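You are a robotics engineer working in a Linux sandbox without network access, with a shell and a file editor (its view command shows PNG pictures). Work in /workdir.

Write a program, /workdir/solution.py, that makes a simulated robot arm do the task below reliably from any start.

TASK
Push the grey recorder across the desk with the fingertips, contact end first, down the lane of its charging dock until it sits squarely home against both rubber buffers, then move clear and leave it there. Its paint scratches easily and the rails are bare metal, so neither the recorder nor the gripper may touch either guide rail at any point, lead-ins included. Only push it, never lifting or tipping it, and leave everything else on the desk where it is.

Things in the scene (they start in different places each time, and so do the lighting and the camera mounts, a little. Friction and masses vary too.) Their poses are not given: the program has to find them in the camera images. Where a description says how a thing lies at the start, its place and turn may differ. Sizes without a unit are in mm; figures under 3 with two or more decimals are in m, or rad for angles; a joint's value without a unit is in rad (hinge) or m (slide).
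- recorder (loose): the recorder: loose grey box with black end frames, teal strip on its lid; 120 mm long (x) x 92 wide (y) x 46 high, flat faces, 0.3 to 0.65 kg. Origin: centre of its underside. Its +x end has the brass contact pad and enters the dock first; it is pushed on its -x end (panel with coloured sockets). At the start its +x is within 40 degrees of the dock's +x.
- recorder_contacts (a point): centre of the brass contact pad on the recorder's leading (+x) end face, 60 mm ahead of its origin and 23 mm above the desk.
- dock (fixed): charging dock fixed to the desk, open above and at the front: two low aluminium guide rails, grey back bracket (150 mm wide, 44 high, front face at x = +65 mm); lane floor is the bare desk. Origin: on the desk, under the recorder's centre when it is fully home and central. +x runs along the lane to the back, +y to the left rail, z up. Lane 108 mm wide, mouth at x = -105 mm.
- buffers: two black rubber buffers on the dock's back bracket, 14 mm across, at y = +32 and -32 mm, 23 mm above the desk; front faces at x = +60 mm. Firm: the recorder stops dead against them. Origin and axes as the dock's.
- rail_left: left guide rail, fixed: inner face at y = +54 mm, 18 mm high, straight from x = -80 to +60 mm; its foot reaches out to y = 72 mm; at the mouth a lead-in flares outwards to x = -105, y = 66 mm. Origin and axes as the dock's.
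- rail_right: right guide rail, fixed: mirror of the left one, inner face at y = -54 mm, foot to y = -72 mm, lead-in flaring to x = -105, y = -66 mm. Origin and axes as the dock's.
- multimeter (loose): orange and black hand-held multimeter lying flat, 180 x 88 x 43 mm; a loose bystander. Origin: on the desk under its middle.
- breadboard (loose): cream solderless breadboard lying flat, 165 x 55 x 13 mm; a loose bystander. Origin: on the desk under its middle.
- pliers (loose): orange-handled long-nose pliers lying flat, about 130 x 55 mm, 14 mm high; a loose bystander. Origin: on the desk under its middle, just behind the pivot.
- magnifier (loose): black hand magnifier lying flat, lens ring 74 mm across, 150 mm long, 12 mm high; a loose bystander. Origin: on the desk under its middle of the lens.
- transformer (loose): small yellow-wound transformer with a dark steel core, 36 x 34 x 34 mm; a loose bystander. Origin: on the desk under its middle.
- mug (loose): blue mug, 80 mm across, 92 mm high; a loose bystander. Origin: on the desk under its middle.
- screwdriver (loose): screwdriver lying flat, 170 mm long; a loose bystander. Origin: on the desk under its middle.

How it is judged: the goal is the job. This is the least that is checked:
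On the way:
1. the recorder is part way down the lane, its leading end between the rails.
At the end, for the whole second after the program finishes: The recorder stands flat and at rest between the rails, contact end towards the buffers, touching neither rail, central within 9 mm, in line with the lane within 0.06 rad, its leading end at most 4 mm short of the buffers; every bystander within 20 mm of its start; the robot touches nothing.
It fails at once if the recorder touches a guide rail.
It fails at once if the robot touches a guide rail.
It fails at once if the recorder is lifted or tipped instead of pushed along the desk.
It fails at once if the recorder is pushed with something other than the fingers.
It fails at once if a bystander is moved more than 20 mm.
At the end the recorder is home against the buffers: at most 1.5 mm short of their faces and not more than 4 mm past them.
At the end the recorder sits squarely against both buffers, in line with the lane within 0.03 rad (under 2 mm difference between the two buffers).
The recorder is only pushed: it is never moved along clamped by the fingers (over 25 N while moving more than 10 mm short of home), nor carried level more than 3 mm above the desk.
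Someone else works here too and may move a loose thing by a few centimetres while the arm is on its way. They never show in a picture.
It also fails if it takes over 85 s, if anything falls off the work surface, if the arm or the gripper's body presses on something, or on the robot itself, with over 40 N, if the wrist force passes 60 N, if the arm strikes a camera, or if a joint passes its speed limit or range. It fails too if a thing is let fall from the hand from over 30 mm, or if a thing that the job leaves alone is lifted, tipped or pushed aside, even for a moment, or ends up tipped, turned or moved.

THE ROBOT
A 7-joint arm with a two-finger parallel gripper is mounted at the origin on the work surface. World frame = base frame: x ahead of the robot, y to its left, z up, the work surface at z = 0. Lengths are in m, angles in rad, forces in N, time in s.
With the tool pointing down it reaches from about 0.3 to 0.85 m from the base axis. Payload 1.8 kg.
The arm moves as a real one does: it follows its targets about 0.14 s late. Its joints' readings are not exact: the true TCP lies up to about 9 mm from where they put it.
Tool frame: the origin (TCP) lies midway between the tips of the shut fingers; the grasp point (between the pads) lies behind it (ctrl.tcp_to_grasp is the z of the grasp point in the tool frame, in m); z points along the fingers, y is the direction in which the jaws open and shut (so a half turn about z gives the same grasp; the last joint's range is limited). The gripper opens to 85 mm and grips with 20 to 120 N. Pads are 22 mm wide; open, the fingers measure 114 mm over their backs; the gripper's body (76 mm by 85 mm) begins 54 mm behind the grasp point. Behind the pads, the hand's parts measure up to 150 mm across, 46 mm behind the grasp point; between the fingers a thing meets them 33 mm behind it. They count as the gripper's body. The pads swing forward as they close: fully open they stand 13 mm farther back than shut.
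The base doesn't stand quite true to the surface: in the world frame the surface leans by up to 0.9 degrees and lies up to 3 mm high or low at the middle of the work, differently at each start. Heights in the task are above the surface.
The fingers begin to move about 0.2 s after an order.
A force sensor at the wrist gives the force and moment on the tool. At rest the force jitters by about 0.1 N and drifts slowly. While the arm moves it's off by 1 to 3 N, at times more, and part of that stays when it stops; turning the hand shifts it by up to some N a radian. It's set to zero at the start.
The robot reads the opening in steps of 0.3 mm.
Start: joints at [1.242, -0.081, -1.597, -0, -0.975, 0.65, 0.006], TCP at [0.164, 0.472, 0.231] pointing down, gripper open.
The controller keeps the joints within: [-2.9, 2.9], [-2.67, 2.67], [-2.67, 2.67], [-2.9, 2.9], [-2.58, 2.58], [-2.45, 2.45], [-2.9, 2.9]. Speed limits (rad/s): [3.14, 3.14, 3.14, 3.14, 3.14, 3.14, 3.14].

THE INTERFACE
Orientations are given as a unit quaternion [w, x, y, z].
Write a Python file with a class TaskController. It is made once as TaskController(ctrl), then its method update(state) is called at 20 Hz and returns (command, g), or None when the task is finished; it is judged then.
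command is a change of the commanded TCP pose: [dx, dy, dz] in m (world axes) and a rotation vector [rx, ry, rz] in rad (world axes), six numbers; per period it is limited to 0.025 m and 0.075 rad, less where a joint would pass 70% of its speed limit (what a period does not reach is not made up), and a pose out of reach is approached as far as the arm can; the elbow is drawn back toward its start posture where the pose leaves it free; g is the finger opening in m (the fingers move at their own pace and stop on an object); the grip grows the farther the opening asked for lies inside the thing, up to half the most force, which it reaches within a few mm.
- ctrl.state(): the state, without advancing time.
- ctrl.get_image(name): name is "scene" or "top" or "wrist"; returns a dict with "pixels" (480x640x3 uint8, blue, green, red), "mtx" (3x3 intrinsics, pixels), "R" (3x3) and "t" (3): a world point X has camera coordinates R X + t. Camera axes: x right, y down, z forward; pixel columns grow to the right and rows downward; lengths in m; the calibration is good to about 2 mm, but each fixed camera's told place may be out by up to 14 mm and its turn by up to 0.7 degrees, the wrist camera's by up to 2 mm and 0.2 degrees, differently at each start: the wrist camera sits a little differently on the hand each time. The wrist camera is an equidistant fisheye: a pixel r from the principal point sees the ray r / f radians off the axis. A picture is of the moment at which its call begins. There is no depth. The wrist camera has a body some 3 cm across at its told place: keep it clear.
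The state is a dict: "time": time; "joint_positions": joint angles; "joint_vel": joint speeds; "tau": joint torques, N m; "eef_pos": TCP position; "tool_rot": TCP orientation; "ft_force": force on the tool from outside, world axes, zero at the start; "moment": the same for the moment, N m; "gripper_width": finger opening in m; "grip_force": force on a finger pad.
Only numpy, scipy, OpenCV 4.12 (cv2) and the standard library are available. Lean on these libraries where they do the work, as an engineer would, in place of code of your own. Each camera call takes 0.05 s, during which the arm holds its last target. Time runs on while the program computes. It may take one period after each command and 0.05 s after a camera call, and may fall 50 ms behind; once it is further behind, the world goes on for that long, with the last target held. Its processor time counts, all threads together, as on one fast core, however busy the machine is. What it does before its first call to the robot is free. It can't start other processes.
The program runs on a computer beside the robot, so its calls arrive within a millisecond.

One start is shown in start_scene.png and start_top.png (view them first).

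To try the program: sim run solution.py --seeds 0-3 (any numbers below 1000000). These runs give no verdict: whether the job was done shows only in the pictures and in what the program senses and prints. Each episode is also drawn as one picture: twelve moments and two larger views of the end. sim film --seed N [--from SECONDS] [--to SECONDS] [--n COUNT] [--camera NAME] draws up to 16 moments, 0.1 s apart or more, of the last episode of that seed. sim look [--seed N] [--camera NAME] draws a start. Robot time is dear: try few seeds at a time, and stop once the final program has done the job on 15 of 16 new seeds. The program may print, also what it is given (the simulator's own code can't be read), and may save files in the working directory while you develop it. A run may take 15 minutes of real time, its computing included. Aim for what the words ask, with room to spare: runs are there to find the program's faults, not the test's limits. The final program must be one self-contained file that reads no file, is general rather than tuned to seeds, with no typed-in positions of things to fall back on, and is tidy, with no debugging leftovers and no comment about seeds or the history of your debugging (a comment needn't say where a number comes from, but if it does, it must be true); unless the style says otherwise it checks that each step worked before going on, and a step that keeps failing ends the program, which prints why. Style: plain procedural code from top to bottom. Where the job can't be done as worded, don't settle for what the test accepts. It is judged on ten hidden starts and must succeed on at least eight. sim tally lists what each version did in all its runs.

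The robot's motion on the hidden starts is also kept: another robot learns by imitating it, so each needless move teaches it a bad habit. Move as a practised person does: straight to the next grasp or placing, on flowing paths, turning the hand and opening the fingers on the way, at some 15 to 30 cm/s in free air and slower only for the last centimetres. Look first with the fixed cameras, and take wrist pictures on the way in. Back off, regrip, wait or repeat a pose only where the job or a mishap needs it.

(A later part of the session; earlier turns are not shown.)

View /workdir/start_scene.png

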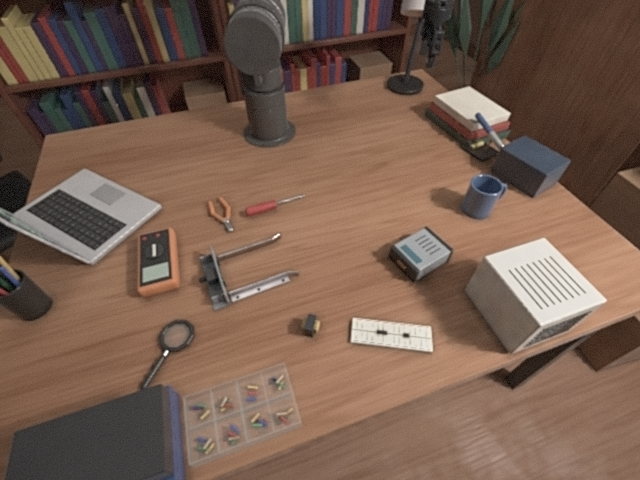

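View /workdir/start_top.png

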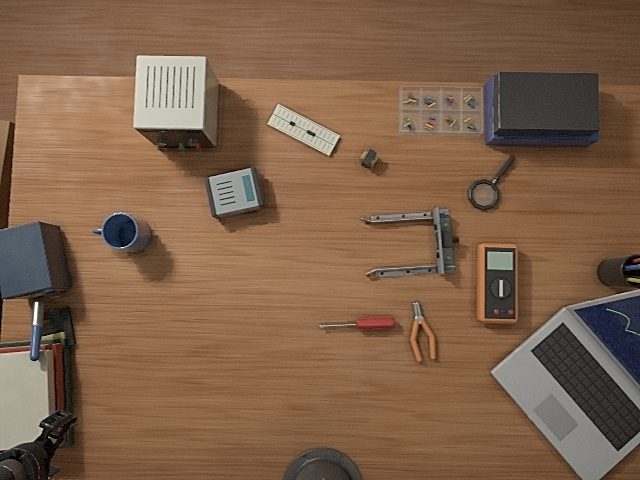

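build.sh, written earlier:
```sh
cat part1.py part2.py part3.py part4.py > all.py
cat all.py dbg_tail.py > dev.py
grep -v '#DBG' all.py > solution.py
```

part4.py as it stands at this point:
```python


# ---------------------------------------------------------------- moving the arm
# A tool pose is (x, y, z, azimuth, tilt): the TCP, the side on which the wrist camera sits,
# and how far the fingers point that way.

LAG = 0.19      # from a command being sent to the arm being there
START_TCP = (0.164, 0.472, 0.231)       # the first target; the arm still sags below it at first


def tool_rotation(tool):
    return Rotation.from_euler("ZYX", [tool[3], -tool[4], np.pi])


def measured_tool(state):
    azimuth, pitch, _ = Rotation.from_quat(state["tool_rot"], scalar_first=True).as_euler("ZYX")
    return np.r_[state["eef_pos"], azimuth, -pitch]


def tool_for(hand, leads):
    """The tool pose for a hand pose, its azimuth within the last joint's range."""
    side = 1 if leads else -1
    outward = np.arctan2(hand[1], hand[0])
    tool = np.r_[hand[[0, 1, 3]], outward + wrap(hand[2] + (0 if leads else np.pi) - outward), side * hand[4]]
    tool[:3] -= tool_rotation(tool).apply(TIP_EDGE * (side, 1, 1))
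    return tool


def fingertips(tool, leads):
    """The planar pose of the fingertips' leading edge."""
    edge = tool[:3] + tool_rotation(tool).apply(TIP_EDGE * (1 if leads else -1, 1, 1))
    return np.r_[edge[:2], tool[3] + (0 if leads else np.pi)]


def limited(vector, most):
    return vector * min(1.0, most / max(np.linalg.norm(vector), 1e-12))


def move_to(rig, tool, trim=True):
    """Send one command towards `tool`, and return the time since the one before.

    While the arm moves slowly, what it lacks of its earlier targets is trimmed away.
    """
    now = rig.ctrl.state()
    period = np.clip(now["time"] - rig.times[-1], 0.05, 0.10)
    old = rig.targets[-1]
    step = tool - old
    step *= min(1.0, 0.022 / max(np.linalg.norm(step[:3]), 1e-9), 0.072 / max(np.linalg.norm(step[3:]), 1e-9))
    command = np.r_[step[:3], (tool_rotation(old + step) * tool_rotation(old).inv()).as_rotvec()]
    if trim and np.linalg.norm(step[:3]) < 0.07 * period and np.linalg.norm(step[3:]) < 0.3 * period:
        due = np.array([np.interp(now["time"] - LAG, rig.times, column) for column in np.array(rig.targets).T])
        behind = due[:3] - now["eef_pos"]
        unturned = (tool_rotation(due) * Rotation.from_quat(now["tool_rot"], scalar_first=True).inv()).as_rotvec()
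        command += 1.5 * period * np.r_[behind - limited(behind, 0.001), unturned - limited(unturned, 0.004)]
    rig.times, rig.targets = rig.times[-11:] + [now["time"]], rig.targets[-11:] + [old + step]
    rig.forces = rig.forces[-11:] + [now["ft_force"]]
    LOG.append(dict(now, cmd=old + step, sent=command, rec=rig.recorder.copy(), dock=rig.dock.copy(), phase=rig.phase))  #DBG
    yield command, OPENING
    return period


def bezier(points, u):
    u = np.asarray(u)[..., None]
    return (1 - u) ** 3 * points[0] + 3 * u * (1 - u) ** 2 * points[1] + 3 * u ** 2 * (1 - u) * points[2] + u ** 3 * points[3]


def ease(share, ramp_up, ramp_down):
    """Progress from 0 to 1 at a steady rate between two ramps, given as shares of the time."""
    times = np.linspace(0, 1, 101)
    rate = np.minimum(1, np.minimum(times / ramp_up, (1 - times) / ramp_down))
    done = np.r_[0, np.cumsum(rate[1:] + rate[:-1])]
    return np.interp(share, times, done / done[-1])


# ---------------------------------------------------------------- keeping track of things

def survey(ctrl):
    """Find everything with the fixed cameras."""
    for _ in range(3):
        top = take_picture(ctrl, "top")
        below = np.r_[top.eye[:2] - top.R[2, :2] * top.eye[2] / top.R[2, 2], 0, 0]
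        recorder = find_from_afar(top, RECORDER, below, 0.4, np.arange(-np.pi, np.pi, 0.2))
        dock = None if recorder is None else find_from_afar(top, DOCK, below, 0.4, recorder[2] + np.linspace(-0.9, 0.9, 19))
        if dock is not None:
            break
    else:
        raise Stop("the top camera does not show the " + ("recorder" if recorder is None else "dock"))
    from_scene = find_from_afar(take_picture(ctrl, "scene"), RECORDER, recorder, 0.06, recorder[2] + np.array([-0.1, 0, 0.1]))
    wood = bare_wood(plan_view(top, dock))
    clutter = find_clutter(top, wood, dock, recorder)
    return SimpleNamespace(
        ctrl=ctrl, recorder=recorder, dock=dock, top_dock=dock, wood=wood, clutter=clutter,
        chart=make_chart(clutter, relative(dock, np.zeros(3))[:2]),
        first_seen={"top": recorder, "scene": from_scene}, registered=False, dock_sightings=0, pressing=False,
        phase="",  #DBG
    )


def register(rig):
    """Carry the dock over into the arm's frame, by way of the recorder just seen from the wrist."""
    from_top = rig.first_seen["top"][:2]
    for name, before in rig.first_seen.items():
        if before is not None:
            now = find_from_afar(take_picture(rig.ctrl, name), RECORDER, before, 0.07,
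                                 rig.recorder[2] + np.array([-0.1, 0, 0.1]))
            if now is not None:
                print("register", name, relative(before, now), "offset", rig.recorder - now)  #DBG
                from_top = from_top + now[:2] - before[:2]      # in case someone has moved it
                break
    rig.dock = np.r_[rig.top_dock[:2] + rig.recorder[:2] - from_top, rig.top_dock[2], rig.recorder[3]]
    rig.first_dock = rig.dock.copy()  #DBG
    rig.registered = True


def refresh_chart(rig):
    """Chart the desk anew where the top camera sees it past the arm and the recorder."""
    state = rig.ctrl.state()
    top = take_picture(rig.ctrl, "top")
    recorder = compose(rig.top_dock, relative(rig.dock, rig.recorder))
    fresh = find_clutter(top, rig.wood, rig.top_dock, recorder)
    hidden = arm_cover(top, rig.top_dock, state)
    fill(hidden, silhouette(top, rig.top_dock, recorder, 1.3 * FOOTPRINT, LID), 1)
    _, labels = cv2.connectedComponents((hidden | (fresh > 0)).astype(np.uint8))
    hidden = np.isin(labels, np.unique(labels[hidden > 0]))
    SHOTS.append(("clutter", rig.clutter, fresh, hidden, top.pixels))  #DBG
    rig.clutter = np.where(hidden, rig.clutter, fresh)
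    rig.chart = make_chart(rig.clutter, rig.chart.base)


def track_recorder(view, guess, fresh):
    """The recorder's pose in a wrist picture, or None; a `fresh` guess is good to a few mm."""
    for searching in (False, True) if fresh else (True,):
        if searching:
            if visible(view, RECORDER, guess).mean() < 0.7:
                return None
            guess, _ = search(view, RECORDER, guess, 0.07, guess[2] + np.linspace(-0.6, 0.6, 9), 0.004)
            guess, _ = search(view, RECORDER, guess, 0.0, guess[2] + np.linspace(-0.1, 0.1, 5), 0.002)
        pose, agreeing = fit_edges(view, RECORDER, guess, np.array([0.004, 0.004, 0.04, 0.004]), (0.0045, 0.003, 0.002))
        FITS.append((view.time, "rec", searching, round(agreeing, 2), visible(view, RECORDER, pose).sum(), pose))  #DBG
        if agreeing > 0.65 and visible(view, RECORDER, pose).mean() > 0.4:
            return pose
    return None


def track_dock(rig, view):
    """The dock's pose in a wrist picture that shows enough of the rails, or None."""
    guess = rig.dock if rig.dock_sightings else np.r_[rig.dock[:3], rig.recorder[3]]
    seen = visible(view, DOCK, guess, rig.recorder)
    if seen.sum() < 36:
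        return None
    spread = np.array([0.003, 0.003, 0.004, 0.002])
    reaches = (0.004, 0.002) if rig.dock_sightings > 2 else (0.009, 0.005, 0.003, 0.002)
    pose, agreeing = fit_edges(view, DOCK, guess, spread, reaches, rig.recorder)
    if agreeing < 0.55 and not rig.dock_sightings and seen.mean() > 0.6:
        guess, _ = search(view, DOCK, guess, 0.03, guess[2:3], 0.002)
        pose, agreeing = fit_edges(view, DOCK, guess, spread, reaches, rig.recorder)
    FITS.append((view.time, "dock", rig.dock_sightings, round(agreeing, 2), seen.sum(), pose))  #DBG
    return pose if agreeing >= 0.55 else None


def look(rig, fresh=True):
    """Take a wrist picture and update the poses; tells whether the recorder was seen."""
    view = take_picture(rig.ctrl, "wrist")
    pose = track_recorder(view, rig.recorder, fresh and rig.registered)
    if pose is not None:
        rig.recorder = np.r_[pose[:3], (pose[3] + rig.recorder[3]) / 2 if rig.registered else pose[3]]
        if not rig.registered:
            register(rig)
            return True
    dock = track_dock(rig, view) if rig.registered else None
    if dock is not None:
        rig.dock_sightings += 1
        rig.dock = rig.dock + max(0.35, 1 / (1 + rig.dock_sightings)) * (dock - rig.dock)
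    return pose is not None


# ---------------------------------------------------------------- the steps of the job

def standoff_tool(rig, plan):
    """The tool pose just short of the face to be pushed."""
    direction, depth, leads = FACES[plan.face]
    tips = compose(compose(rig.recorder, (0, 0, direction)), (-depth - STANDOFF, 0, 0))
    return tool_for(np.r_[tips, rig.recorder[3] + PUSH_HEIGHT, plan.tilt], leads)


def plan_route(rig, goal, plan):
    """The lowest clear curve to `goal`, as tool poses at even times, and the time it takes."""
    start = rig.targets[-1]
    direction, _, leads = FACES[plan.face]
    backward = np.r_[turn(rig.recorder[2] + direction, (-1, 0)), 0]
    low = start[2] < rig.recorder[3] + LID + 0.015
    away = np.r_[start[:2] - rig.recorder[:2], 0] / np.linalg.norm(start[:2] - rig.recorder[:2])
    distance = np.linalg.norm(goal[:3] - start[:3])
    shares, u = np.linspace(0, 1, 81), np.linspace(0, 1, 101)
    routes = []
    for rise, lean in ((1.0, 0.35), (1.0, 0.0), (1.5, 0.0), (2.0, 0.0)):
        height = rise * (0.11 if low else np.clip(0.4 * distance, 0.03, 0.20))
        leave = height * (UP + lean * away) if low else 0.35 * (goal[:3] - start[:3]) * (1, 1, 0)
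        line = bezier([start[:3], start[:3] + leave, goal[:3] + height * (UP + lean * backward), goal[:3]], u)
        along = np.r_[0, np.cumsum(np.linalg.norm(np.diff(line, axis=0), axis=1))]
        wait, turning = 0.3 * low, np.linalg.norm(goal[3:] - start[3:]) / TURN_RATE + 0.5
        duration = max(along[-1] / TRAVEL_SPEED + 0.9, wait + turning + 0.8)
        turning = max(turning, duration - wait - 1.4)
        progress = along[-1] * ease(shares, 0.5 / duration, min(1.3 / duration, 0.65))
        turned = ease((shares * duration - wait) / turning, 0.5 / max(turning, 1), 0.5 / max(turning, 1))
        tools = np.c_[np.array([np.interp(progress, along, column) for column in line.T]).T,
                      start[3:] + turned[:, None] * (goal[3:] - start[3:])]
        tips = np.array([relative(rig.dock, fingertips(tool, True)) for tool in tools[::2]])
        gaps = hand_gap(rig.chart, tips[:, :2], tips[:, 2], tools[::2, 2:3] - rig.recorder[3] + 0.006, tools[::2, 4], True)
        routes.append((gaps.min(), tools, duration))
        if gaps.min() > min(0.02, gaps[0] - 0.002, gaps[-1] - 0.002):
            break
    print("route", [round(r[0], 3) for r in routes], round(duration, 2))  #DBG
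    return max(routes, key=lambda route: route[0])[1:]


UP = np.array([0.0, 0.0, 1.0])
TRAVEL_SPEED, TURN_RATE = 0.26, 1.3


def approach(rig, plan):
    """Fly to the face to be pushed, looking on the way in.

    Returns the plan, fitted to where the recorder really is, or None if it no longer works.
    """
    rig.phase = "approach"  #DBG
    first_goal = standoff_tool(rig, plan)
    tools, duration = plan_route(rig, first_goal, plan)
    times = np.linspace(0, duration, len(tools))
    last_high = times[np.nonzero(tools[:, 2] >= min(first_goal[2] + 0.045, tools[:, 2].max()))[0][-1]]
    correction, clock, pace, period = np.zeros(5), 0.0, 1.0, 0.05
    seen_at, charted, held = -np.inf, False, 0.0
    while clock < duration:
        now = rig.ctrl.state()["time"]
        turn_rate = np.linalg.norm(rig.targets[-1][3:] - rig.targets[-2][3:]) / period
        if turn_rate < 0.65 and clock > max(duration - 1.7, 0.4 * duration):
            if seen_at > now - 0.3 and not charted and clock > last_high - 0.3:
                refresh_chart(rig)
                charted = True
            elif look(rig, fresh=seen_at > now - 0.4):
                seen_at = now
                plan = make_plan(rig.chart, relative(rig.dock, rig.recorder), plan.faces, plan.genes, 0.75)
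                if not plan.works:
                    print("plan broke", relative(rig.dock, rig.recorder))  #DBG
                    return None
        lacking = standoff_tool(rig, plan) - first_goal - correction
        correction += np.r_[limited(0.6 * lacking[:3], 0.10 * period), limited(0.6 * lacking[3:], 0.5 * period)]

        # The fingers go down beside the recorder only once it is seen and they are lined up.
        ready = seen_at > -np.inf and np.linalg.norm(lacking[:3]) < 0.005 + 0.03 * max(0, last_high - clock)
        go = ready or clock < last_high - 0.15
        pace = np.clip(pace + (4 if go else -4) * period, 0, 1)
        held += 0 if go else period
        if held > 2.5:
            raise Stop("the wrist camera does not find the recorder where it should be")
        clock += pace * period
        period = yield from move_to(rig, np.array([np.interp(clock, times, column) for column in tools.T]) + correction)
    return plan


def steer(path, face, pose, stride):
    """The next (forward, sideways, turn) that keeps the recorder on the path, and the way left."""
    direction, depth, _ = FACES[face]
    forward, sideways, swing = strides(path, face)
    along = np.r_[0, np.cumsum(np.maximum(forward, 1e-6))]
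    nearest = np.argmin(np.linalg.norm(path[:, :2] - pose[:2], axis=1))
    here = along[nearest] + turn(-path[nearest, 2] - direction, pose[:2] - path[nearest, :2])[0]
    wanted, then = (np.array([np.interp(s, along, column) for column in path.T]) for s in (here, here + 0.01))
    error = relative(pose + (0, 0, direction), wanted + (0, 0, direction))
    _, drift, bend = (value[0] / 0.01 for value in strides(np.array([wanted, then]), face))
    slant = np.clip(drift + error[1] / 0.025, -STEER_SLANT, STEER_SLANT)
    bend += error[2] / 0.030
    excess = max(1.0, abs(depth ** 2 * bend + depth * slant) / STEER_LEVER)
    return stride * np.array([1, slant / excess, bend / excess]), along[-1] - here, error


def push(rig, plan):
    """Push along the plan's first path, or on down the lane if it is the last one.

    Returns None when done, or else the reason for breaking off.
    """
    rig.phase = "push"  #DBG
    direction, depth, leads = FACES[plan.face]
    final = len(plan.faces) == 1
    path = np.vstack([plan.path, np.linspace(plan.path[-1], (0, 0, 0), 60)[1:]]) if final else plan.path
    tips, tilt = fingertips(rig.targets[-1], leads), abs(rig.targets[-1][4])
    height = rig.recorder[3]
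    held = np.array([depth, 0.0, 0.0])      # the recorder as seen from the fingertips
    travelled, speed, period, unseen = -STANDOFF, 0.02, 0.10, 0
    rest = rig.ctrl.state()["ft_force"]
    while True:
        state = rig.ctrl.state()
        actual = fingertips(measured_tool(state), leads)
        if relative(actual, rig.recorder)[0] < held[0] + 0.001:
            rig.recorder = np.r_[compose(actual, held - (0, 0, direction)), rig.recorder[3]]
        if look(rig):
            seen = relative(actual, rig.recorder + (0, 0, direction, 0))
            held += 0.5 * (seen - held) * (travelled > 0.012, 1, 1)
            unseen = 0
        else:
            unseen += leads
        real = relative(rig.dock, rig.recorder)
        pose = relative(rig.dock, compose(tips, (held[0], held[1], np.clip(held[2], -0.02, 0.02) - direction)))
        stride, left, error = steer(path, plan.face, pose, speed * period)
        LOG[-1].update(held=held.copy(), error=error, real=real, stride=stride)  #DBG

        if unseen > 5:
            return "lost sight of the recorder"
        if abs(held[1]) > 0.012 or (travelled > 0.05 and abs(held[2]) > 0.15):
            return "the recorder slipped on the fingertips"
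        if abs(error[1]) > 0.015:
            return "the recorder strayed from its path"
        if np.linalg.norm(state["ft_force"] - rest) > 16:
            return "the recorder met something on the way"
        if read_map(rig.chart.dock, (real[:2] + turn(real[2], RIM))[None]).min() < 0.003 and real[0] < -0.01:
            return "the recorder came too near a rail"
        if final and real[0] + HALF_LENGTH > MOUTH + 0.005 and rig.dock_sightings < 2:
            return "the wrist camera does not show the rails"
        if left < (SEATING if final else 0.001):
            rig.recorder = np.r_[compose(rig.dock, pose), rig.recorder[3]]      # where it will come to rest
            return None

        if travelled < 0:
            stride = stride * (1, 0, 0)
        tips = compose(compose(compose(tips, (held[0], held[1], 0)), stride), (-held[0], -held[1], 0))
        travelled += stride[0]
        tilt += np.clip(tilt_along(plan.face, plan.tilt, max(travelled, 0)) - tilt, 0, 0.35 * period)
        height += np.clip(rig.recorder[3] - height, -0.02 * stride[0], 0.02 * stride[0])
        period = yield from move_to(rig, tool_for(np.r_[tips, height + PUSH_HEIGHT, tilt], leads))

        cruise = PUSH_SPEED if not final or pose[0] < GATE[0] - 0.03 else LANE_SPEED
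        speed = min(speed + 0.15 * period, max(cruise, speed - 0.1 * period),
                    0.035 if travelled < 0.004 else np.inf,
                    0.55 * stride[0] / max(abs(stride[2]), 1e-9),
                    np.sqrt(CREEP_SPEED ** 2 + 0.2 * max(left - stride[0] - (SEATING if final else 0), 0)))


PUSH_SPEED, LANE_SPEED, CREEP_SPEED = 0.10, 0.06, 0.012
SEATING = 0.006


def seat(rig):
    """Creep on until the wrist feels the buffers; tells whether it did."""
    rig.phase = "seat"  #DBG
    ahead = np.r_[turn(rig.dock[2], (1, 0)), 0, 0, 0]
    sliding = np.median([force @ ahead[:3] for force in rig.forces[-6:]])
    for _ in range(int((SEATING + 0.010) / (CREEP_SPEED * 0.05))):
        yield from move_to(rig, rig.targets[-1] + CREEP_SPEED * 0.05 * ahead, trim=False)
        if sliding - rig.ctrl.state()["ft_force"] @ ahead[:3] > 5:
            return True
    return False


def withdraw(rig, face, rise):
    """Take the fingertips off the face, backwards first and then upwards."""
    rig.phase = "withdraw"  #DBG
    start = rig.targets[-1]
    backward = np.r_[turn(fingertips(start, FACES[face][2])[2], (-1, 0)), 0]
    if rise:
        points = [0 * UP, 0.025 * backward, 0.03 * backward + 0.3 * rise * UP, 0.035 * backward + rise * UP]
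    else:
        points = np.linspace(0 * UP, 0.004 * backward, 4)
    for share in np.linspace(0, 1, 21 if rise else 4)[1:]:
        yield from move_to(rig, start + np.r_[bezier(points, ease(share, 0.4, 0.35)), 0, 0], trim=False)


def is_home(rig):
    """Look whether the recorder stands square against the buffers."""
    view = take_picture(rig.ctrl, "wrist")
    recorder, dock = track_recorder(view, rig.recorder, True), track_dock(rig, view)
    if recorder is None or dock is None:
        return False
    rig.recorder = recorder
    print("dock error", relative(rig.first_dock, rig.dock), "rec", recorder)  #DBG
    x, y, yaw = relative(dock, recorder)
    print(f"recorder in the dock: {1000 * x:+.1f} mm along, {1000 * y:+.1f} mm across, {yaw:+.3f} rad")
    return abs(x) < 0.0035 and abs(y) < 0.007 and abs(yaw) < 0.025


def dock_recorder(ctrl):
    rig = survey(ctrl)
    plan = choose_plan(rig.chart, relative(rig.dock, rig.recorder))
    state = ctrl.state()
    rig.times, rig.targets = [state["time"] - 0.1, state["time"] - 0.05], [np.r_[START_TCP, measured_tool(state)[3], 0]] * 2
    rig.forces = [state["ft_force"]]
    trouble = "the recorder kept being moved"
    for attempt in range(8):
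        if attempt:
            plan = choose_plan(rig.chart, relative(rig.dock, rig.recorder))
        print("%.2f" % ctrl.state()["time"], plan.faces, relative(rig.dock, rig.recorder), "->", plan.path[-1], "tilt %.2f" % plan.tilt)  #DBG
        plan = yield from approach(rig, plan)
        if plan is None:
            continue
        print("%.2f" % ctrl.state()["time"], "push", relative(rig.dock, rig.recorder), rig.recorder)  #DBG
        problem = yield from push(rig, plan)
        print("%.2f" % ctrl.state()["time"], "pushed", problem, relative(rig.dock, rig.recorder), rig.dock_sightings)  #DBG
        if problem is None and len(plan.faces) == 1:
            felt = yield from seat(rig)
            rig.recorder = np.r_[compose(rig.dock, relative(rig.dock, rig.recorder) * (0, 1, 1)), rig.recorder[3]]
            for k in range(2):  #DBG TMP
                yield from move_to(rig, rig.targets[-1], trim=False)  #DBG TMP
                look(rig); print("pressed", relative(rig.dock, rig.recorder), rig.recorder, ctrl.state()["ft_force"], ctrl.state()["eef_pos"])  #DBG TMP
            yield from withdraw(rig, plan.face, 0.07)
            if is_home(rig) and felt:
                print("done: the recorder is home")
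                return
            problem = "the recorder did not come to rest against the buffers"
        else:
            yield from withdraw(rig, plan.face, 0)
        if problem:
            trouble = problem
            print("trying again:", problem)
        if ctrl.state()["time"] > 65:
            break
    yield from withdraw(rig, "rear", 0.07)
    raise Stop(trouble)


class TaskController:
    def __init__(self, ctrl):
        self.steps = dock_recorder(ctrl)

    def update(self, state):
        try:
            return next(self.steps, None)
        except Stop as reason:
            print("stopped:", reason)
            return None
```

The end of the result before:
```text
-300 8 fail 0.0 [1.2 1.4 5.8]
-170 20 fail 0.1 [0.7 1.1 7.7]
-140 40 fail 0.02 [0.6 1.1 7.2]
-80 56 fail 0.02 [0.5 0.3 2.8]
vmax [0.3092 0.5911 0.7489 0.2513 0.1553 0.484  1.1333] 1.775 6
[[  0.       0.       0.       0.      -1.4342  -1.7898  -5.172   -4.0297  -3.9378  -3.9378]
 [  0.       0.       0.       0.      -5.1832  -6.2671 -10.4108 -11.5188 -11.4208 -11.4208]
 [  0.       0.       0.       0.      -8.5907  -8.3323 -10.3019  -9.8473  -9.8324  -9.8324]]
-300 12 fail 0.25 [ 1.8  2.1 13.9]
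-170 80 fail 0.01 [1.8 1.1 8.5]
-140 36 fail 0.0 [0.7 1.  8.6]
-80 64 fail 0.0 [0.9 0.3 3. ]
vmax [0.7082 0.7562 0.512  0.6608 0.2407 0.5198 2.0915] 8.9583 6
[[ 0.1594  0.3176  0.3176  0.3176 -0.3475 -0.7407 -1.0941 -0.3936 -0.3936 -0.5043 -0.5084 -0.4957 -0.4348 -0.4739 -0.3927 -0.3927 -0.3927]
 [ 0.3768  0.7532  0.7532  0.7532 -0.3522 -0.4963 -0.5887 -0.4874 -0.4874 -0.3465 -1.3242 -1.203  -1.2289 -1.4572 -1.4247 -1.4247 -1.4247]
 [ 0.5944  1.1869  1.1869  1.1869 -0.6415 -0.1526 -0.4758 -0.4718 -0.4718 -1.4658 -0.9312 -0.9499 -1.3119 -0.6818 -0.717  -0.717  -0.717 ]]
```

```bash
cd /workdir; python3 - <<'E'
def rep(s,a,b):
    assert a in s,a
    return s.replace(a,b)
s=open('part4.py').read()
s=rep(s,'''def move_to(rig, tool, trim=True):
    """Send one command towards `tool`, and return the time since the one before.

    While the arm moves slowly, what it lacks of its earlier targets is trimmed away.
''','''def move_to(rig, tool, tolerance=0.005):
    """Send one command towards `tool`, and return the time since the one before.

    While the arm moves slowly, it is trimmed to within `tolerance` of its earlier targets.
''')
s=rep(s,"if trim and np.linalg","if tolerance and np.linalg")
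s=rep(s,"limited(behind, 0.001), unturned - limited(unturned, 0.004)","limited(behind, tolerance), unturned - limited(unturned, 4 * tolerance)")
s=s.replace("trim=False","tolerance=None")
s=rep(s,"tool_for(np.r_[tips, height + PUSH_HEIGHT, tilt], leads))","tool_for(np.r_[tips, height + PUSH_HEIGHT, tilt], leads),\n                                    tolerance=0.001 if travelled > 0.015 else 0.005)")
s=rep(s,"        wait, turning = 0.3 * low, np.linalg.norm(goal[3:] - start[3:]) / TURN_RATE + 0.5\n","        wait, turning = 0.3 * low, np.abs(goal[3:] - start[3:]).sum() / TURN_RATE + 0.5\n")
s=rep(s,"TRAVEL_SPEED, TURN_RATE = 0.26, 1.3","TRAVEL_SPEED, TURN_RATE = 0.26, 1.4")
s=rep(s,"min(1.3 / duration, 0.65)","min(1.1 / duration, 0.6)")
s=rep(s,"        if look(rig):\n            seen =","        if leads and look(rig):        # from behind the fingers the camera sees too little of the lid\n            seen =")
s=rep(s,"-STANDOFF, 0.02, 0.10, 0","-STANDOFF, 0.03, 0.05, 0")
s=rep(s,"0.035 if travelled < 0.004","0.04 if travelled < 0.004")
s=rep(s,'''        if left < (SEATING if final else 0.001):
''','''        if left < (SEATING if final else 0.001):
            H = np.array([l["held"] for l in LOG if "held" in l and l["time"] > t0]) * 1000; print("held", H.min(0).round(1), H.max(0).round(1), "j7 %.2f" % max(abs(l["joint_positions"][6]) for l in LOG))  #DBG
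            print("rail gap %.1f" % (1000 * min(read_map(rig.chart.dock, (l["real"][:2] + turn(l["real"][2], RIM))[None]).min() for l in LOG if "real" in l and l["time"] > t0 and l["real"][0] < -0.01)))  #DBG
''')
s=rep(s,'''    rig.phase = "push"  #DBG''','''    rig.phase = "push"; t0 = LOG[-1]["time"] - 0.01  #DBG''')
s='\n'.join(l for l in s.split('\n') if 'DBG TMP' not in l)
open('part4.py','w').write(s)
E
sh build.sh; for s in 14 27 18 5; do sim run dev.py --seeds $s | grep -v afar; done
```

```text
seed 14: ran (11.72 s, 0.17 s of it while the program computed)
  peaks (forces smoothed over 0.04 s; joint_speed as a share of its limit): {'wrist_N': 12.43, 'joint_speed': 0.36}
  printed:
    0.28 ('rear',) [-0.3321  0.0357  0.262 ] -> [-0.16  0.    0.  ] tilt 0.08
    route [np.float64(0.002)] 3.04
    register top [-0.0001  0.     -0.0009] offset [-0.0009 -0.0142 -0.0051 -0.0082]
    3.88 push [-0.332   0.0358  0.2574] [ 0.4898  0.2224 -1.1274 -0.0081]
    held [56.3 -0.8 -1.3] [60.   3.6  9. ] j7 2.34
    rail gap 5.8
    8.93 pushed None [-0.0049  0.0001  0.001 ] 30
    dock error [-0.0013 -0.0032 -0.0081] rec [ 0.5132 -0.1081 -1.3928 -0.0034]
    recorder in the dock: -2.0 mm along, +0.6 mm across, +0.000 rad
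    done: the recorder is home
    data/run_2158671.pkl
seed 14 drawn, picture: /workdir/pics/film_7_14.png
1 run
seed 27: ran (13.86 s, 0.26 s of it while the program computed)
  peaks (forces smoothed over 0.04 s; joint_speed as a share of its limit): {'wrist_N': 10.62, 'joint_speed': 0.37}; upsets: ['recorder was moved 32 mm at 2.2 s']
  printed:
    0.29 ('rear',) [-0.3435 -0.1552  0.1902] -> [-0.16  0.    0.  ] tilt 0.59
    route [np.float64(0.007)] 3.65
    register top [-0.0204 -0.0248 -0.0029] offset [-0.0125  0.0001 -0.0088 -0.0009]
    4.39 push [-0.3594 -0.1835  0.1793] [ 0.5185  0.2497 -1.4769 -0.0012]
    held [57.9 -4.7 -5.3] [60.   0.   6.8] j7 2.39
    rail gap 7.0
    10.84 pushed None [-0.0048  0.     -0.0002] 41
    dock error [-0.003  -0.0047 -0.0057] rec [ 0.6648 -0.1202 -1.6647 -0.0043]
    recorder in the dock: -0.8 mm along, -1.3 mm across, -0.003 rad
    done: the recorder is home
    data/run_2159115.pkl
seed 27 drawn, picture: /workdir/pics/film_8_27.png
1 run
seed 18: ran (12.72 s, 0.17 s of it while the program computed)
  peaks (forces smoothed over 0.04 s; joint_speed as a share of its limit): {'wrist_N': 11.29, 'joint_speed': 0.35}; upsets: ['recorder was moved 35 mm at 2.5 s']
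  printed:
    0.23 ('rear',) [-0.3908  0.009   0.4786] -> [-0.16  0.    0.  ] tilt 0.36
    route [np.float64(0.015)] 3.37
    register top [-0.0082  0.0339 -0.0045] offset [-0.0096 -0.0076 -0.0021 -0.0014]
    3.83 push [-0.4148  0.0358  0.4773] [ 0.5977  0.213  -1.3047 -0.0025]
    held [55.8 -0.9 -1.6] [60.   0.7  5.9] j7 2.43
    rail gap 7.5
    9.78 pushed None [-0.0051  0.     -0.0001] 30
    dock error [ 0.0013 -0.0002 -0.0028] rec [ 0.4751 -0.1847 -1.7847 -0.0026]
    recorder in the dock: -1.5 mm along, -0.6 mm across, -0.001 rad
    done: the recorder is home
    data/run_2160122.pkl
seed 18 drawn, picture: /workdir/pics/film_9_18.png
1 run
seed 5: ran (13.44 s, 0.24 s of it while the program computed)
  peaks (forces smoothed over 0.04 s; joint_speed as a share of its limit): {'wrist_N': 12.13, 'joint_speed': 0.37}
  printed:
    0.28 ('rear',) [-0.3713 -0.1217 -0.1021] -> [-0.16  0.    0.  ] tilt 0.59
    route [np.float64(0.034)] 3.89
    register top [-0.     -0.0002  0.0004] offset [-0.0052 -0.0046  0.012  -0.0026]
    4.28 push [-0.3716 -0.1222 -0.0897] [ 0.4863  0.2042 -1.7806 -0.0031]
    held [59.2 -1.2 -2.2] [60.   1.2  8.6] j7 2.56
    rail gap 6.4
    10.32 pushed None [-0.0059  0.      0.0009] 35
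    dock error [0.     0.0018 0.0101] rec [ 0.5648 -0.1795 -1.6823 -0.0089]
    recorder in the dock: -0.6 mm along, -0.3 mm across, -0.001 rad
    done: the recorder is home
    data/run_2160563.pkl
seed 5 drawn, picture: /workdir/pics/film_10_5.png
1 run
```

View /workdir/pics/film_7_14.png

```bash
cd /workdir; python3 an.py data/run_2159115.pkl s | cut -c1-170 | head -56; echo; python3 an.py data/run_2158671.pkl s | cut -c1-170| head -40; python3 an.py data/run_2158671.pkl w; sim film --seed 14 --from 2.6 --to 5.2 --n 12 --camera wrist
```

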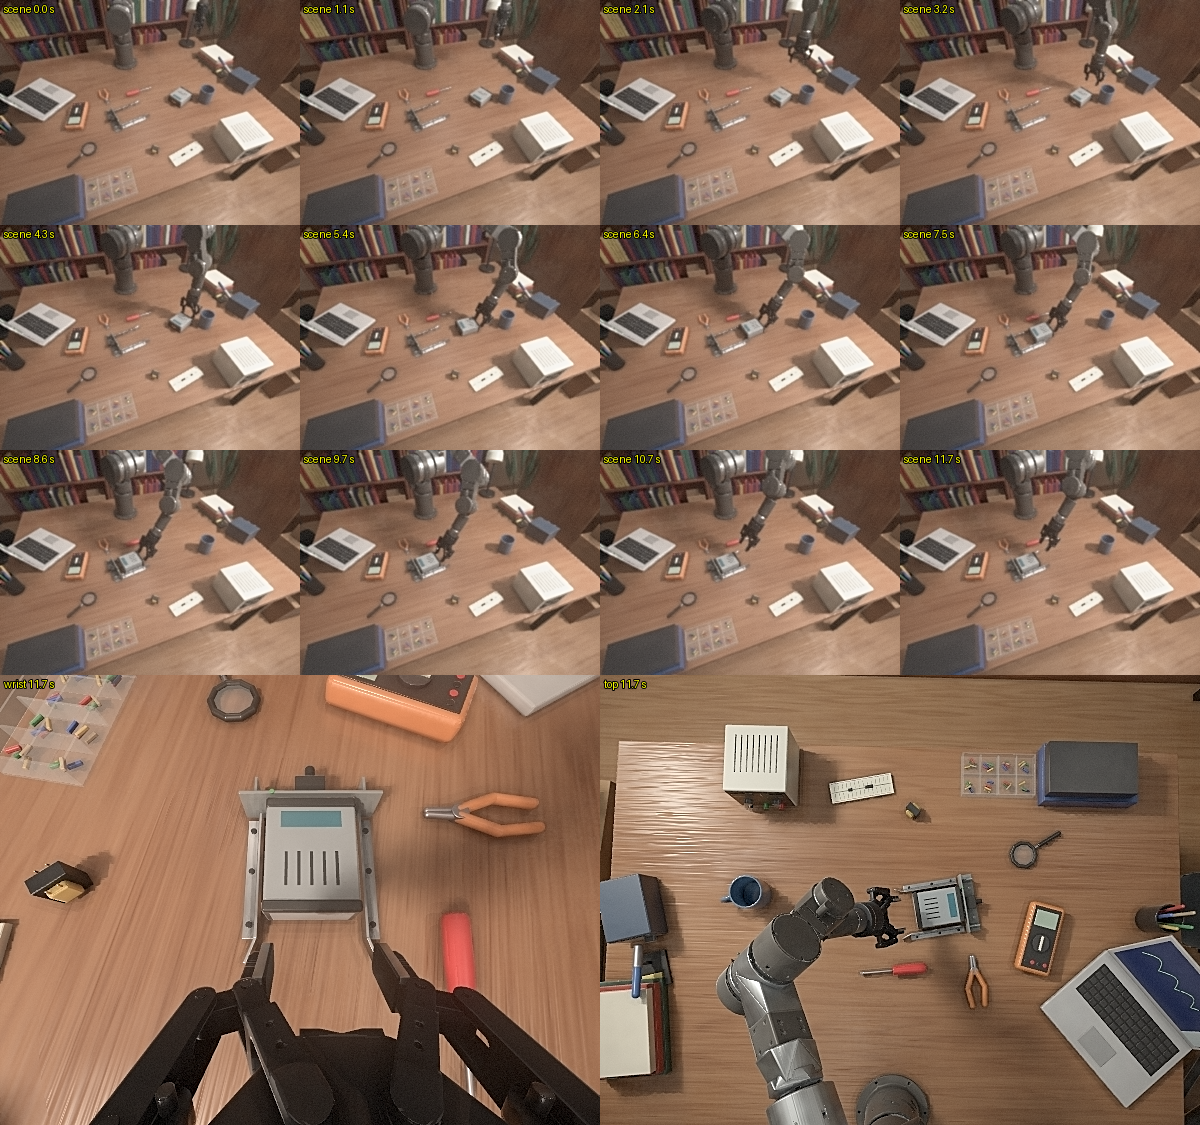

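```text
4.34 held [60.  -0.   0.1] err [ 8.   0.  -0.1] real [-359.3 -183.4  179.5] v 15 s 0.01 k 1.5 z 21.1 F [-0.9 -3.2 -0.1] j7 2.39 w 64.2
4.44 held [60.  -0.1 -0.2] err [6.5 0.1 0.2] real [-359.3 -183.4  178.8] v 40 s 0.01 k 2.7 z 19.4 F [-0.5 -3.2 -0.1] j7 2.39 w 64.2
4.54 held [60.  -0.3  0.5] err [ 2.5  0.3 -0.5] real [-359.3 -183.4  180.5] v 40 s 0.02 k 5.7 z 18.8 F [-0.7 -3.1  0.1] j7 2.39 w 64.2
4.64 held [60.  -0.1 -0.1] err [-0.   0.1 11.6] real [-359.3 -183.4  179.3] v 40 s 0.02 k 8.0 z 17.4 F [-0.8 -2.9  0.4] j7 2.39 w 64.2
4.74 held [60.   0.  -0.9] err [-0.   0.1 11.1] real [-359.3 -183.4  179. ] v 55 s 0.02 k 8.0 z 14.9 F [ 0.  -3.3 -0.7] j7 2.39 w 64.2
4.84 held [60.  -0.9 -3.4] err [-0.   1.2 11.6] real [-358.3 -183.1  189.2] v 69 s 0.06 k 7.9 z 15.4 F [-1.3 -2.1 -0. ] j7 2.38 w 64.2
4.94 held [59.  -1.   0.6] err [ 0.   1.1 -2.2] real [-352.7 -180.7  232.1] v 70 s 0.07 k 7.3 z 16.0 F [-2.2 -1.8 -0.2] j7 2.37 w 64.2
5.04 held [58.6 -0.9  1.9] err [-0.   0.9 -6.9] real [-347.1 -179.   276.9] v 76 s 0.07 k 6.9 z 16.7 F [-2.8 -1.9  0.3] j7 2.34 w 64.2
5.14 held [58.3 -0.8  2.9] err [ 0.   0.6 -7.6] real [-341.  -176.8  327.3] v 79 s 0.07 k 6.6 z 17.3 F [-3.  -2.4 -0.1] j7 2.32 w 64.2
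5.24 held [58.2 -0.6  3.3] err [-0.   0.5 -6.5] real [-334.3 -173.9  378.5] v 83 s 0.08 k 6.3 z 17.8 F [-2.9 -1.5  0.9] j7 2.29 w 64.2
5.34 held [58.1 -0.5  4.5] err [ 0.   0.4 -6. ] real [-327.6 -170.5  432.3] v 87 s 0.09 k 5.9 z 18.1 F [-2.4 -1.8  0.6] j7 2.26 w 64.2
5.44 held [58.1 -0.4  5.3] err [ 0.   0.3 -5. ] real [-320.6 -166.5  484.8] v 94 s 0.10 k 5.4 z 18.4 F [-2.9 -1.6  0.7] j7 2.22 w 64.2
5.54 held [58.1 -0.3  5.9] err [ 0.   0.3 -3.8] real [-314.  -162.4  538.1] v 100 s 0.12 k 4.8 z 18.6 F [-2.5 -2.2  0.4] j7 2.19 w 64.2
5.64 held [58.1 -0.2  5.5] err [-0.   0.4 -2.3] real [-308.2 -158.1  590.7] v 100 s 0.14 k 4.2 z 18.8 F [-2.7 -0.8  0.6] j7 2.16 w 64.2
5.74 held [58.1 -0.1  6.8] err [-0.   0.3 -2.7] real [-300.5 -152.   643.3] v 100 s 0.15 k 3.4 z 19.0 F [-3.4 -2.   0.7] j7 2.12 w 64.2
5.84 held [58.1 -0.   5.9] err [-0.   0.4 -0.9] real [-292.5 -145.7  684.8] v 100 s 0.17 k 2.7 z 19.4 F [-1.9 -2.5  0.6] j7 2.09 w 64.2
5.94 held [58.  -0.1  4.4] err [-0.   0.5  1. ] real [-285.5 -138.4  720.8] v 100 s 0.18 k 2.1 z 19.5 F [-2.2 -2.2  1.1] j7 2.06 w 64.2
6.04 held [58.  -0.1  3.1] err [-0.   0.5  1.9] real [-279.3 -130.5  751.5] v 100 s 0.19 k 1.4 z 19.6 F [-2.3 -2.8  0.4] j7 2.03 w 64.2
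6.14 held [58.  -0.2  2.1] err [-0.   0.5  2.2] real [-273.1 -122.1  776.1] v 100 s 0.20 k 0.6 z 19.4 F [-2.7 -3.   0.7] j7 2.00 w 64.2
6.24 held [58.  -0.2  1.7] err [-0.   0.4  1.9] real [-267.2 -113.6  794.4] v 100 s 0.21 k -0.2 z 19.0 F [-2.5 -3.2  1.4] j7 1.97 w 64.2
6.34 held [58.  -0.3  1.5] err [0.  0.4 1.4] real [-261.3 -105.2  805.4] v 100 s 0.21 k -0.9 z 18.4 F [-2.6 -2.9  1.2] j7 1.95 w 64.2
6.44 held [58.  -0.3  2. ] err [0.  0.2 0.5] real [-255.4  -97.   809.3] v 100 s 0.21 k -1.8 z 18.1 F [-2.7 -3.2 -0.6] j7 1.93 w 64.2
6.54 held [57.9 -0.5  0.7] err [-0.   0.2  1.7] real [-248.5  -89.6  803.3] v 100 s 0.22 k -2.6 z 18.0 F [-3.  -2.9  1.2] j7 1.92 w 64.2
6.64 held [58.  -0.9 -2.1] err [-0.   0.5  3.7] real [-243.7  -80.4  786.3] v 100 s 0.24 k -3.4 z 17.0 F [-3.2 -4.8  0.7] j7 1.91 w 64.2
6.74 held [58.  -1.  -0.9] err [-0.  -0.3 -4.6] real [-238.7  -69.   772.6] v 100 s 0.22 k -4.6 z 16.9 F [-1.7 -3.9 -0.7] j7 1.90 w 64.2
6.84 held [58.2 -1.4 -5.3] err [ 0.  -0.1 -2.7] real [-231.9  -58.9  738.9] v 100 s 0.24 k -5.6 z 17.4 F [-2.1 -3.9 -0.9] j7 1.90 w 64.2
6.94 held [58.1 -1.4 -3.8] err [ 0.  -0.4 -6.1] real [-226.   -50.2  708.3] v 98 s 0.24 k -6.7 z 17.7 F [-2.3 -3.9  0.6] j7 1.91 w 64.2
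7.04 held [58.1 -1.6 -4.1] err [ 0.  -0.3 -6.6] real [-219.2  -41.8  657.1] v 82 s 0.25 k -7.8 z 17.6 F [-2.5 -4.9  0.5] j7 1.92 w 64.2
7.14 held [58.1 -1.9 -4.4] err [ 0.  -0.2 -6.3] real [-212.3  -34.1  598.1] v 71 s 0.26 k -8.6 z 17.4 F [-1.4 -5.   0.9] j7 1.93 w 64.2
7.24 held [58.1 -2.2 -3.8] err [-0.  -0.1 -5. ] real [-205.6  -27.3  537.2] v 64 s 0.27 k -9.3 z 17.0 F [-1.4 -4.8  0.6] j7 1.96 w 64.2
7.34 held [58.1 -2.5 -3.1] err [ 0.  -0.2 -2.8] real [-199.7  -21.9  476.2] v 59 s 0.28 k -9.8 z 16.5 F [-1.5 -3.7  0.7] j7 1.98 w 64.2
7.44 held [58.1 -2.8 -1.8] err [ 0.   0.1 -4.1] real [-193.9  -17.6  418. ] v 56 s 0.30 k -10.4 z 16.1 F [-1.6 -5.1  0.5] j7 2.00 w 64.2
7.54 held [58.  -3.1 -1. ] err [ 0.   0.  -2.1] real [-188.6  -13.9  359.1] v 53 s 0.30 k -10.8 z 15.7 F [-1.9 -4.8  0.1] j7 2.02 w 64.2
7.64 held [58.  -3.3 -0.9] err [ 0.  -0.1  2. ] real [-183.8  -10.6  300.3] v 51 s 0.31 k -11.1 z 15.5 F [-1.1 -3.7 -0.2] j7 2.04 w 64.2
7.74 held [58.  -3.6 -0.1] err [ 0.  -0.1  3.3] real [-178.9   -7.7  243.9] v 50 s 0.32 k -11.4 z 15.1 F [-1.3 -5.   0.1] j7 2.06 w 64.2
7.84 held [58.  -3.9  0.7] err [ 0.  -0.   2.6] real [-174.    -5.3  187.9] v 48 s 0.25 k -9.1 z 14.8 F [-0.9 -3.8  0.2] j7 2.09 w 64.2
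7.94 held [58.  -4.2  0.6] err [  0.    0.4 -10.2] real [-169.1   -3.2  130.4] v 60 s 0.11 k -3.8 z 14.6 F [-1.2 -4.2  0.3] j7 2.11 w 64.2
8.04 held [58.  -4.4  0.3] err [  0.    0.7 -21.9] real [-163.9   -1.2   80.4] v 60 s 0.03 k -0.7 z 14.2 F [-1.7 -3.5  1. ] j7 2.13 w 64.2
8.14 held [58.  -4.5  0.3] err [  0.    0.5 -17.3] real [-158.4   -0.    44.8] v 60 s 0.02 k -0.6 z 13.5 F [-1.5 -2.   0.7] j7 2.15 w 64.2
8.24 held [58.1 -4.5  0.5] err [  0.    0.3 -14.1] real [-152.7   -0.2   25.7] v 60 s 0.01 k -0.5 z 13.4 F [-1.2 -2.7  0.3] j7 2.16 w 64.2
8.34 held [58.1 -4.5  0.6] err [  0.    0.1 -11.6] real [-147.9   -0.    16.8] v 60 s 0.00 k -0.4 z 14.1 F [-0.8 -3.2 -0.7] j7 2.16 w 64.2
8.44 held [58.1 -4.5  0.8] err [-0.  -0.  -9.7] real [-142.7    0.1    9. ] v 60 s -0.00 k -0.3 z 14.6 F [-1.1 -3.1 -1.2] j7 2.16 w 64.2
8.54 held [58.1 -4.6  1.7] err [-0.  -0.  -8.7] real [-137.4    0.6    5.7] v 60 s -0.00 k -0.3 z 17.1 F [-0.8 -3.3 -0.6] j7 2.16 w 64.2
8.64 held [58.1 -4.6  2.3] err [-0.  -0.  -7.6] real [-131.6    0.2    4.3] v 60 s -0.00 k -0.3 z 17.3 F [-1.1 -2.4  0.4] j7 2.16 w 64.2
8.74 held [58.1 -4.6  2. ] err [-0. -0. -6.] real [-125.7    0.1    2.1] v 60 s -0.00 k -0.2 z 17.1 F [-1.1 -3.3  1.2] j7 2.15 w 64.2
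8.84 held [58.1 -4.6  2.1] err [-0.  -0.1 -4.8] real [-118.9    0.4    1.6] v 60 s -0.00 k -0.2 z 16.8 F [-1.8 -2.8  1. ] j7 2.15 w 64.2
8.94 held [58.1 -4.6  2.5] err [-0.  -0.1 -4.2] real [-112.3    0.7    1.4] v 60 s -0.00 k -0.1 z 16.6 F [-1.6 -3.5  1. ] j7 2.15 w 64.2
9.04 held [58.1 -4.6  2.6] err [-0.  -0.1 -3.5] real [-105.6    0.3    0.5] v 60 s -0.00 k -0.1 z 16.4 F [-1.8 -3.   0.9] j7 2.14 w 64.2
9.14 held [58.1 -4.6  2.3] err [-0.  -0.1 -2.6] real [-99.1  -0.   -0.8] v 60 s -0.00 k -0.1 z 16.2 F [-1.6 -3.4  0.9] j7 2.14 w 64.2
9.24 held [58.1 -4.7  2. ] err [-0.  -0.1 -1.9] real [-92.9  -0.2  -1.5] v 60 s -0.00 k -0.1 z 16.1 F [-1.5 -3.2  1.2] j7 2.14 w 64.2
9.34 held [58.1 -4.7  1.9] err [-0.  -0.  -1.5] real [-86.8  -0.3  -2. ] v 60 s -0.00 k -0.1 z 16.0 F [-1.6 -3.2  1. ] j7 2.13 w 64.2
9.44 held [58.1 -4.7  1.9] err [-0.  -0.  -1.4] real [-80.7  -0.3  -2. ] v 60 s -0.00 k -0.0 z 15.9 F [-1.4 -3.2  1.2] j7 2.13 w 64.2
9.54 held [58.1 -4.7  1.6] err [-0. -0. -1.] real [-74.6  -0.3  -2.8] v 60 s -0.00 k -0.0 z 15.9 F [-1.5 -3.3  0.8] j7 2.12 w 64.2
9.64 held [58.1 -4.7  1.5] err [-0.  -0.  -0.8] real [-68.6  -0.3  -2.9] v 60 s -0.00 k -0.0 z 15.8 F [-1.7 -3.1  0.7] j7 2.12 w 64.2
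9.74 held [58.1 -4.7  1.6] err [-0.  -0.  -0.8] real [-62.6  -0.3  -2.8] v 60 s -0.00 k -0.0 z 15.8 F [-1.9 -3.6  1.3] j7 2.12 w 64.2
9.84 held [58.1 -4.7  1.7] err [-0.  -0.  -0.8] real [-56.5  -0.3  -2.8] v 60 s -0.00 k -0.0 z 15.7 F [-1.5 -3.6  0.7] j7 2.11 w 64.2

3.83 held [60.  -0.3 -0.2] err [8.  0.3 0.2] real [-332.    35.7  257.1] v 15 s 0.02 k -1.4 z 18.5 F [ 0.1  0.4 -0.5] j7 1.80 w 64.2
3.92 held [60.  -0.5 -0.6] err [6.5 0.5 0.6] real [-332.    35.7  256.5] v 40 s 0.03 k -2.5 z 16.8 F [-0.7  0.4 -0.1] j7 1.80 w 64.2
4.03 held [60.  -0.8 -1.1] err [2.5 0.8 1.2] real [-332.    35.7  256.2] v 40 s 0.05 k -5.2 z 16.3 F [-0.8  0.2  0.1] j7 1.80 w 64.2
4.12 held [60.  -0.8 -1.3] err [-0.   0.9 -9.4] real [-332.    35.7  256.5] v 40 s 0.05 k -7.3 z 16.1 F [-1.2  0.1 -0. ] j7 1.79 w 64.2
4.22 held [60.  -0.6  0. ] err [  0.    0.4 -10.1] real [-331.9   35.8  258.3] v 55 s 0.02 k -7.1 z 15.1 F [-0.8  0.2 -0.5] j7 1.79 w 64.2
4.33 held [60.  -0.5  2. ] err [  0.    0.1 -10.7] real [-330.6   36.3  245.4] v 70 s -0.01 k -6.9 z 14.9 F [-0.3 -0.  -0.5] j7 1.80 w 64.2
4.42 held [59.3 -0.3  3.3] err [ 0.  -0.3 -5.2] real [-323.8   36.8  212.4] v 80 s -0.05 k -6.4 z 13.7 F [-3.7  0.7  0.7] j7 1.83 w 64.2
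4.53 held [58.8 -0.3  3.1] err [-0.  -0.4 -1.5] real [-317.1   37.8  168.5] v 86 s -0.08 k -5.8 z 12.8 F [-1.3 -0.3  0.9] j7 1.88 w 64.2
4.62 held [58.6 -0.2  3. ] err [ 0.  -0.4  0.1] real [-310.2   39.5  121. ] v 95 s -0.12 k -5.1 z 12.5 F [-2.  -0.6 -0.4] j7 1.93 w 64.2
4.72 held [58.3 -0.3  2.5] err [-0.  -0.4  1.5] real [-302.8   40.8   71.1] v 100 s -0.15 k -4.4 z 12.1 F [-1.6 -0.  -0.5] j7 1.99 w 64.2
4.83 held [58.2 -0.3  2.9] err [ 0.  -0.4  1.2] real [-294.7   41.8   23.8] v 100 s -0.19 k -3.7 z 11.7 F [-2.2 -0.3 -1.1] j7 2.05 w 64.2
4.92 held [58.  -0.3  3.2] err [ 0.  -0.4  0.9] real [-285.3   41.   -22.1] v 100 s -0.21 k -2.9 z 11.4 F [-2.1  0.4 -0.7] j7 2.11 w 64.2
5.03 held [57.9 -0.2  3.1] err [-0.  -0.3  1.1] real [-275.6   39.3  -63. ] v 100 s -0.23 k -2.1 z 11.1 F [-1.7 -0.6 -0.9] j7 2.16 w 64.2
5.12 held [57.8 -0.2  3.5] err [ 0.  -0.3  0.6] real [-265.9   36.9  -95.6] v 100 s -0.24 k -1.4 z 10.8 F [-1.7  0.8  0.2] j7 2.20 w 64.2
5.22 held [57.6 -0.1  3.8] err [-0.  -0.2  0.2] real [-256.4   33.9 -121.4] v 100 s -0.25 k -0.7 z 10.5 F [-1.4  0.6 -0.1] j7 2.24 w 64.2
5.33 held [57.5  0.   4.1] err [-0.  -0.3 -0.1] real [-246.4   29.3 -139.8] v 100 s -0.25 k -0.0 z 10.5 F [-1.7  0.3 -1.4] j7 2.27 w 64.2
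5.42 held [57.3  0.2  3.1] err [ 0.  -0.2  0.8] real [-237.6   25.1 -152.8] v 100 s -0.24 k 0.7 z 11.2 F [-1.2 -0.  -1.7] j7 2.29 w 64.2
5.53 held [57.2  0.3  2.6] err [ 0.  -0.2  0.9] real [-229.3   22.2 -157.6] v 100 s -0.23 k 1.4 z 12.1 F [-1.9  0.5 -1.7] j7 2.31 w 64.2
5.62 held [57.   0.3  4. ] err [ 0.   0.  -1.1] real [-221.9   21.  -153.9] v 100 s -0.21 k 1.9 z 14.1 F [-1.3  0.4 -1.9] j7 2.33 w 64.2
5.72 held [57.   0.7  9. ] err [-0.  -0.2 -5.9] real [-212.6   17.8 -135.5] v 100 s -0.19 k 2.4 z 15.6 F [-2.5  1.4 -1.4] j7 2.33 w 64.2
5.83 held [56.7  0.9  6.3] err [-0.  -0.2 -2. ] real [-202.    11.8 -127.9] v 100 s -0.16 k 3.2 z 15.0 F [-1.6  0.9  1.3] j7 2.34 w 64.2
5.92 held [56.6  1.8  3.6] err [ 0.  -1.4 -1.6] real [-191.1    6.8 -104.8] v 90 s -0.17 k 3.7 z 12.0 F [-3.6  0.7  0.5] j7 2.34 w 64.2
6.03 held [56.5  2.3  1.8] err [ 0.  -1.6 -0.2] real [-181.8    4.1  -76.2] v 80 s -0.11 k 2.8 z 11.2 F [-1.5  0.6 -0.1] j7 2.33 w 64.2
6.12 held [56.5  2.8  2. ] err [ 0.  -1.8  4.6] real [-174.3    3.6  -40.9] v 70 s -0.07 k 0.2 z 12.1 F [-3.9  0.4  0.1] j7 2.31 w 64.2
6.22 held [56.4  3.1  1.3] err [ 0.  -1.7  3.8] real [-165.8    2.   -15.5] v 60 s -0.07 k 0.1 z 12.9 F [-2.3  1.1 -0.6] j7 2.29 w 64.2
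6.33 held [56.4  3.3  0.2] err [ 0.  -1.5  3.6] real [-158.2    1.4   -5.2] v 60 s -0.06 k 0.1 z 13.3 F [-2.3 -1.2 -0.5] j7 2.27 w 64.2
6.42 held [56.4  3.4  0.7] err [ 0.  -1.3  1.7] real [-150.6    2.1   -0.2] v 60 s -0.05 k 0.1 z 13.7 F [-1.5 -0.  -1.2] j7 2.26 w 64.2
6.53 held [56.4  3.5  1.6] err [-0.  -1.1 -0.1] real [-143.4    2.3    1.5] v 60 s -0.04 k -0.0 z 14.2 F [-1.8  0.6 -1.5] j7 2.25 w 64.2
6.62 held [56.3  3.5  2. ] err [-0.  -1.  -0.7] real [-136.6    2.1    1.3] v 60 s -0.04 k -0.0 z 14.5 F [-1.7  0.4 -1.4] j7 2.25 w 64.2
6.72 held [56.4  3.6  2.2] err [-0.  -0.8 -1.2] real [-130.2    1.9    1.5] v 60 s -0.03 k -0.0 z 14.8 F [-1.8 -0.  -1.2] j7 2.24 w 64.2
6.83 held [56.4  3.6  2.6] err [-0.  -0.7 -1.5] real [-124.     1.7    2. ] v 60 s -0.03 k -0.0 z 14.9 F [-1.6 -0.1 -1.6] j7 2.23 w 64.2
6.92 held [56.4  3.6  2.7] err [-0.  -0.6 -1.6] real [-118.     1.6    1.9] v 60 s -0.02 k -0.1 z 15.0 F [-1.7  0.2 -0.9] j7 2.23 w 64.2
7.03 held [56.4  3.6  2.7] err [-0.  -0.5 -1.4] real [-111.9    1.4    1.7] v 60 s -0.02 k -0.0 z 15.0 F [-2.3  0.  -0.7] j7 2.22 w 64.2
7.12 held [56.4  3.6  2.7] err [-0.  -0.4 -1.1] real [-105.8    1.2    1.4] v 60 s -0.02 k -0.0 z 15.1 F [-1.9  0.  -0.5] j7 2.21 w 64.2
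7.22 held [56.4  3.6  2.6] err [-0.  -0.3 -0.6] real [-99.7   1.    0.8] v 60 s -0.01 k -0.0 z 15.1 F [-2.1  0.2 -0.3] j7 2.21 w 64.2
7.33 held [56.4  3.6  2.6] err [-0.  -0.3 -0.3] real [-93.6   0.7   0.4] v 60 s -0.01 k -0.0 z 15.1 F [-2.4  0.1  0.1] j7 2.20 w 64.2
7.42 held [56.4  3.6  2.6] err [-0.  -0.2 -0.3] real [-87.4   0.5   0.4] v 60 s -0.01 k -0.0 z 15.1 F [-1.8  0.  -0.3] j7 2.19 w 64.2
7.53 held [56.4  3.6  2.3] err [ 0.  -0.2  0.3] real [-81.3   0.2  -0.6] v 60 s -0.01 k 0.0 z 15.2 F [-2.1  0.  -0.3] j7 2.19 w 64.2
7.62 held [56.4  3.6  1.7] err [ 0.  -0.1  0.7] real [-75.1  -0.1  -1.3] v 60 s -0.01 k 0.0 z 15.2 F [-2.5 -0.2 -0.4] j7 2.18 w 64.2
7.72 held [56.4  3.6  1.4] err [ 0.  -0.1  0.7] real [-68.9  -0.5  -1.1] v 60 s -0.00 k 0.0 z 15.3 F [-2.2  0.4 -0.9] j7 2.17 w 64.2
picture: /workdir/pics/part_0_14.png
```

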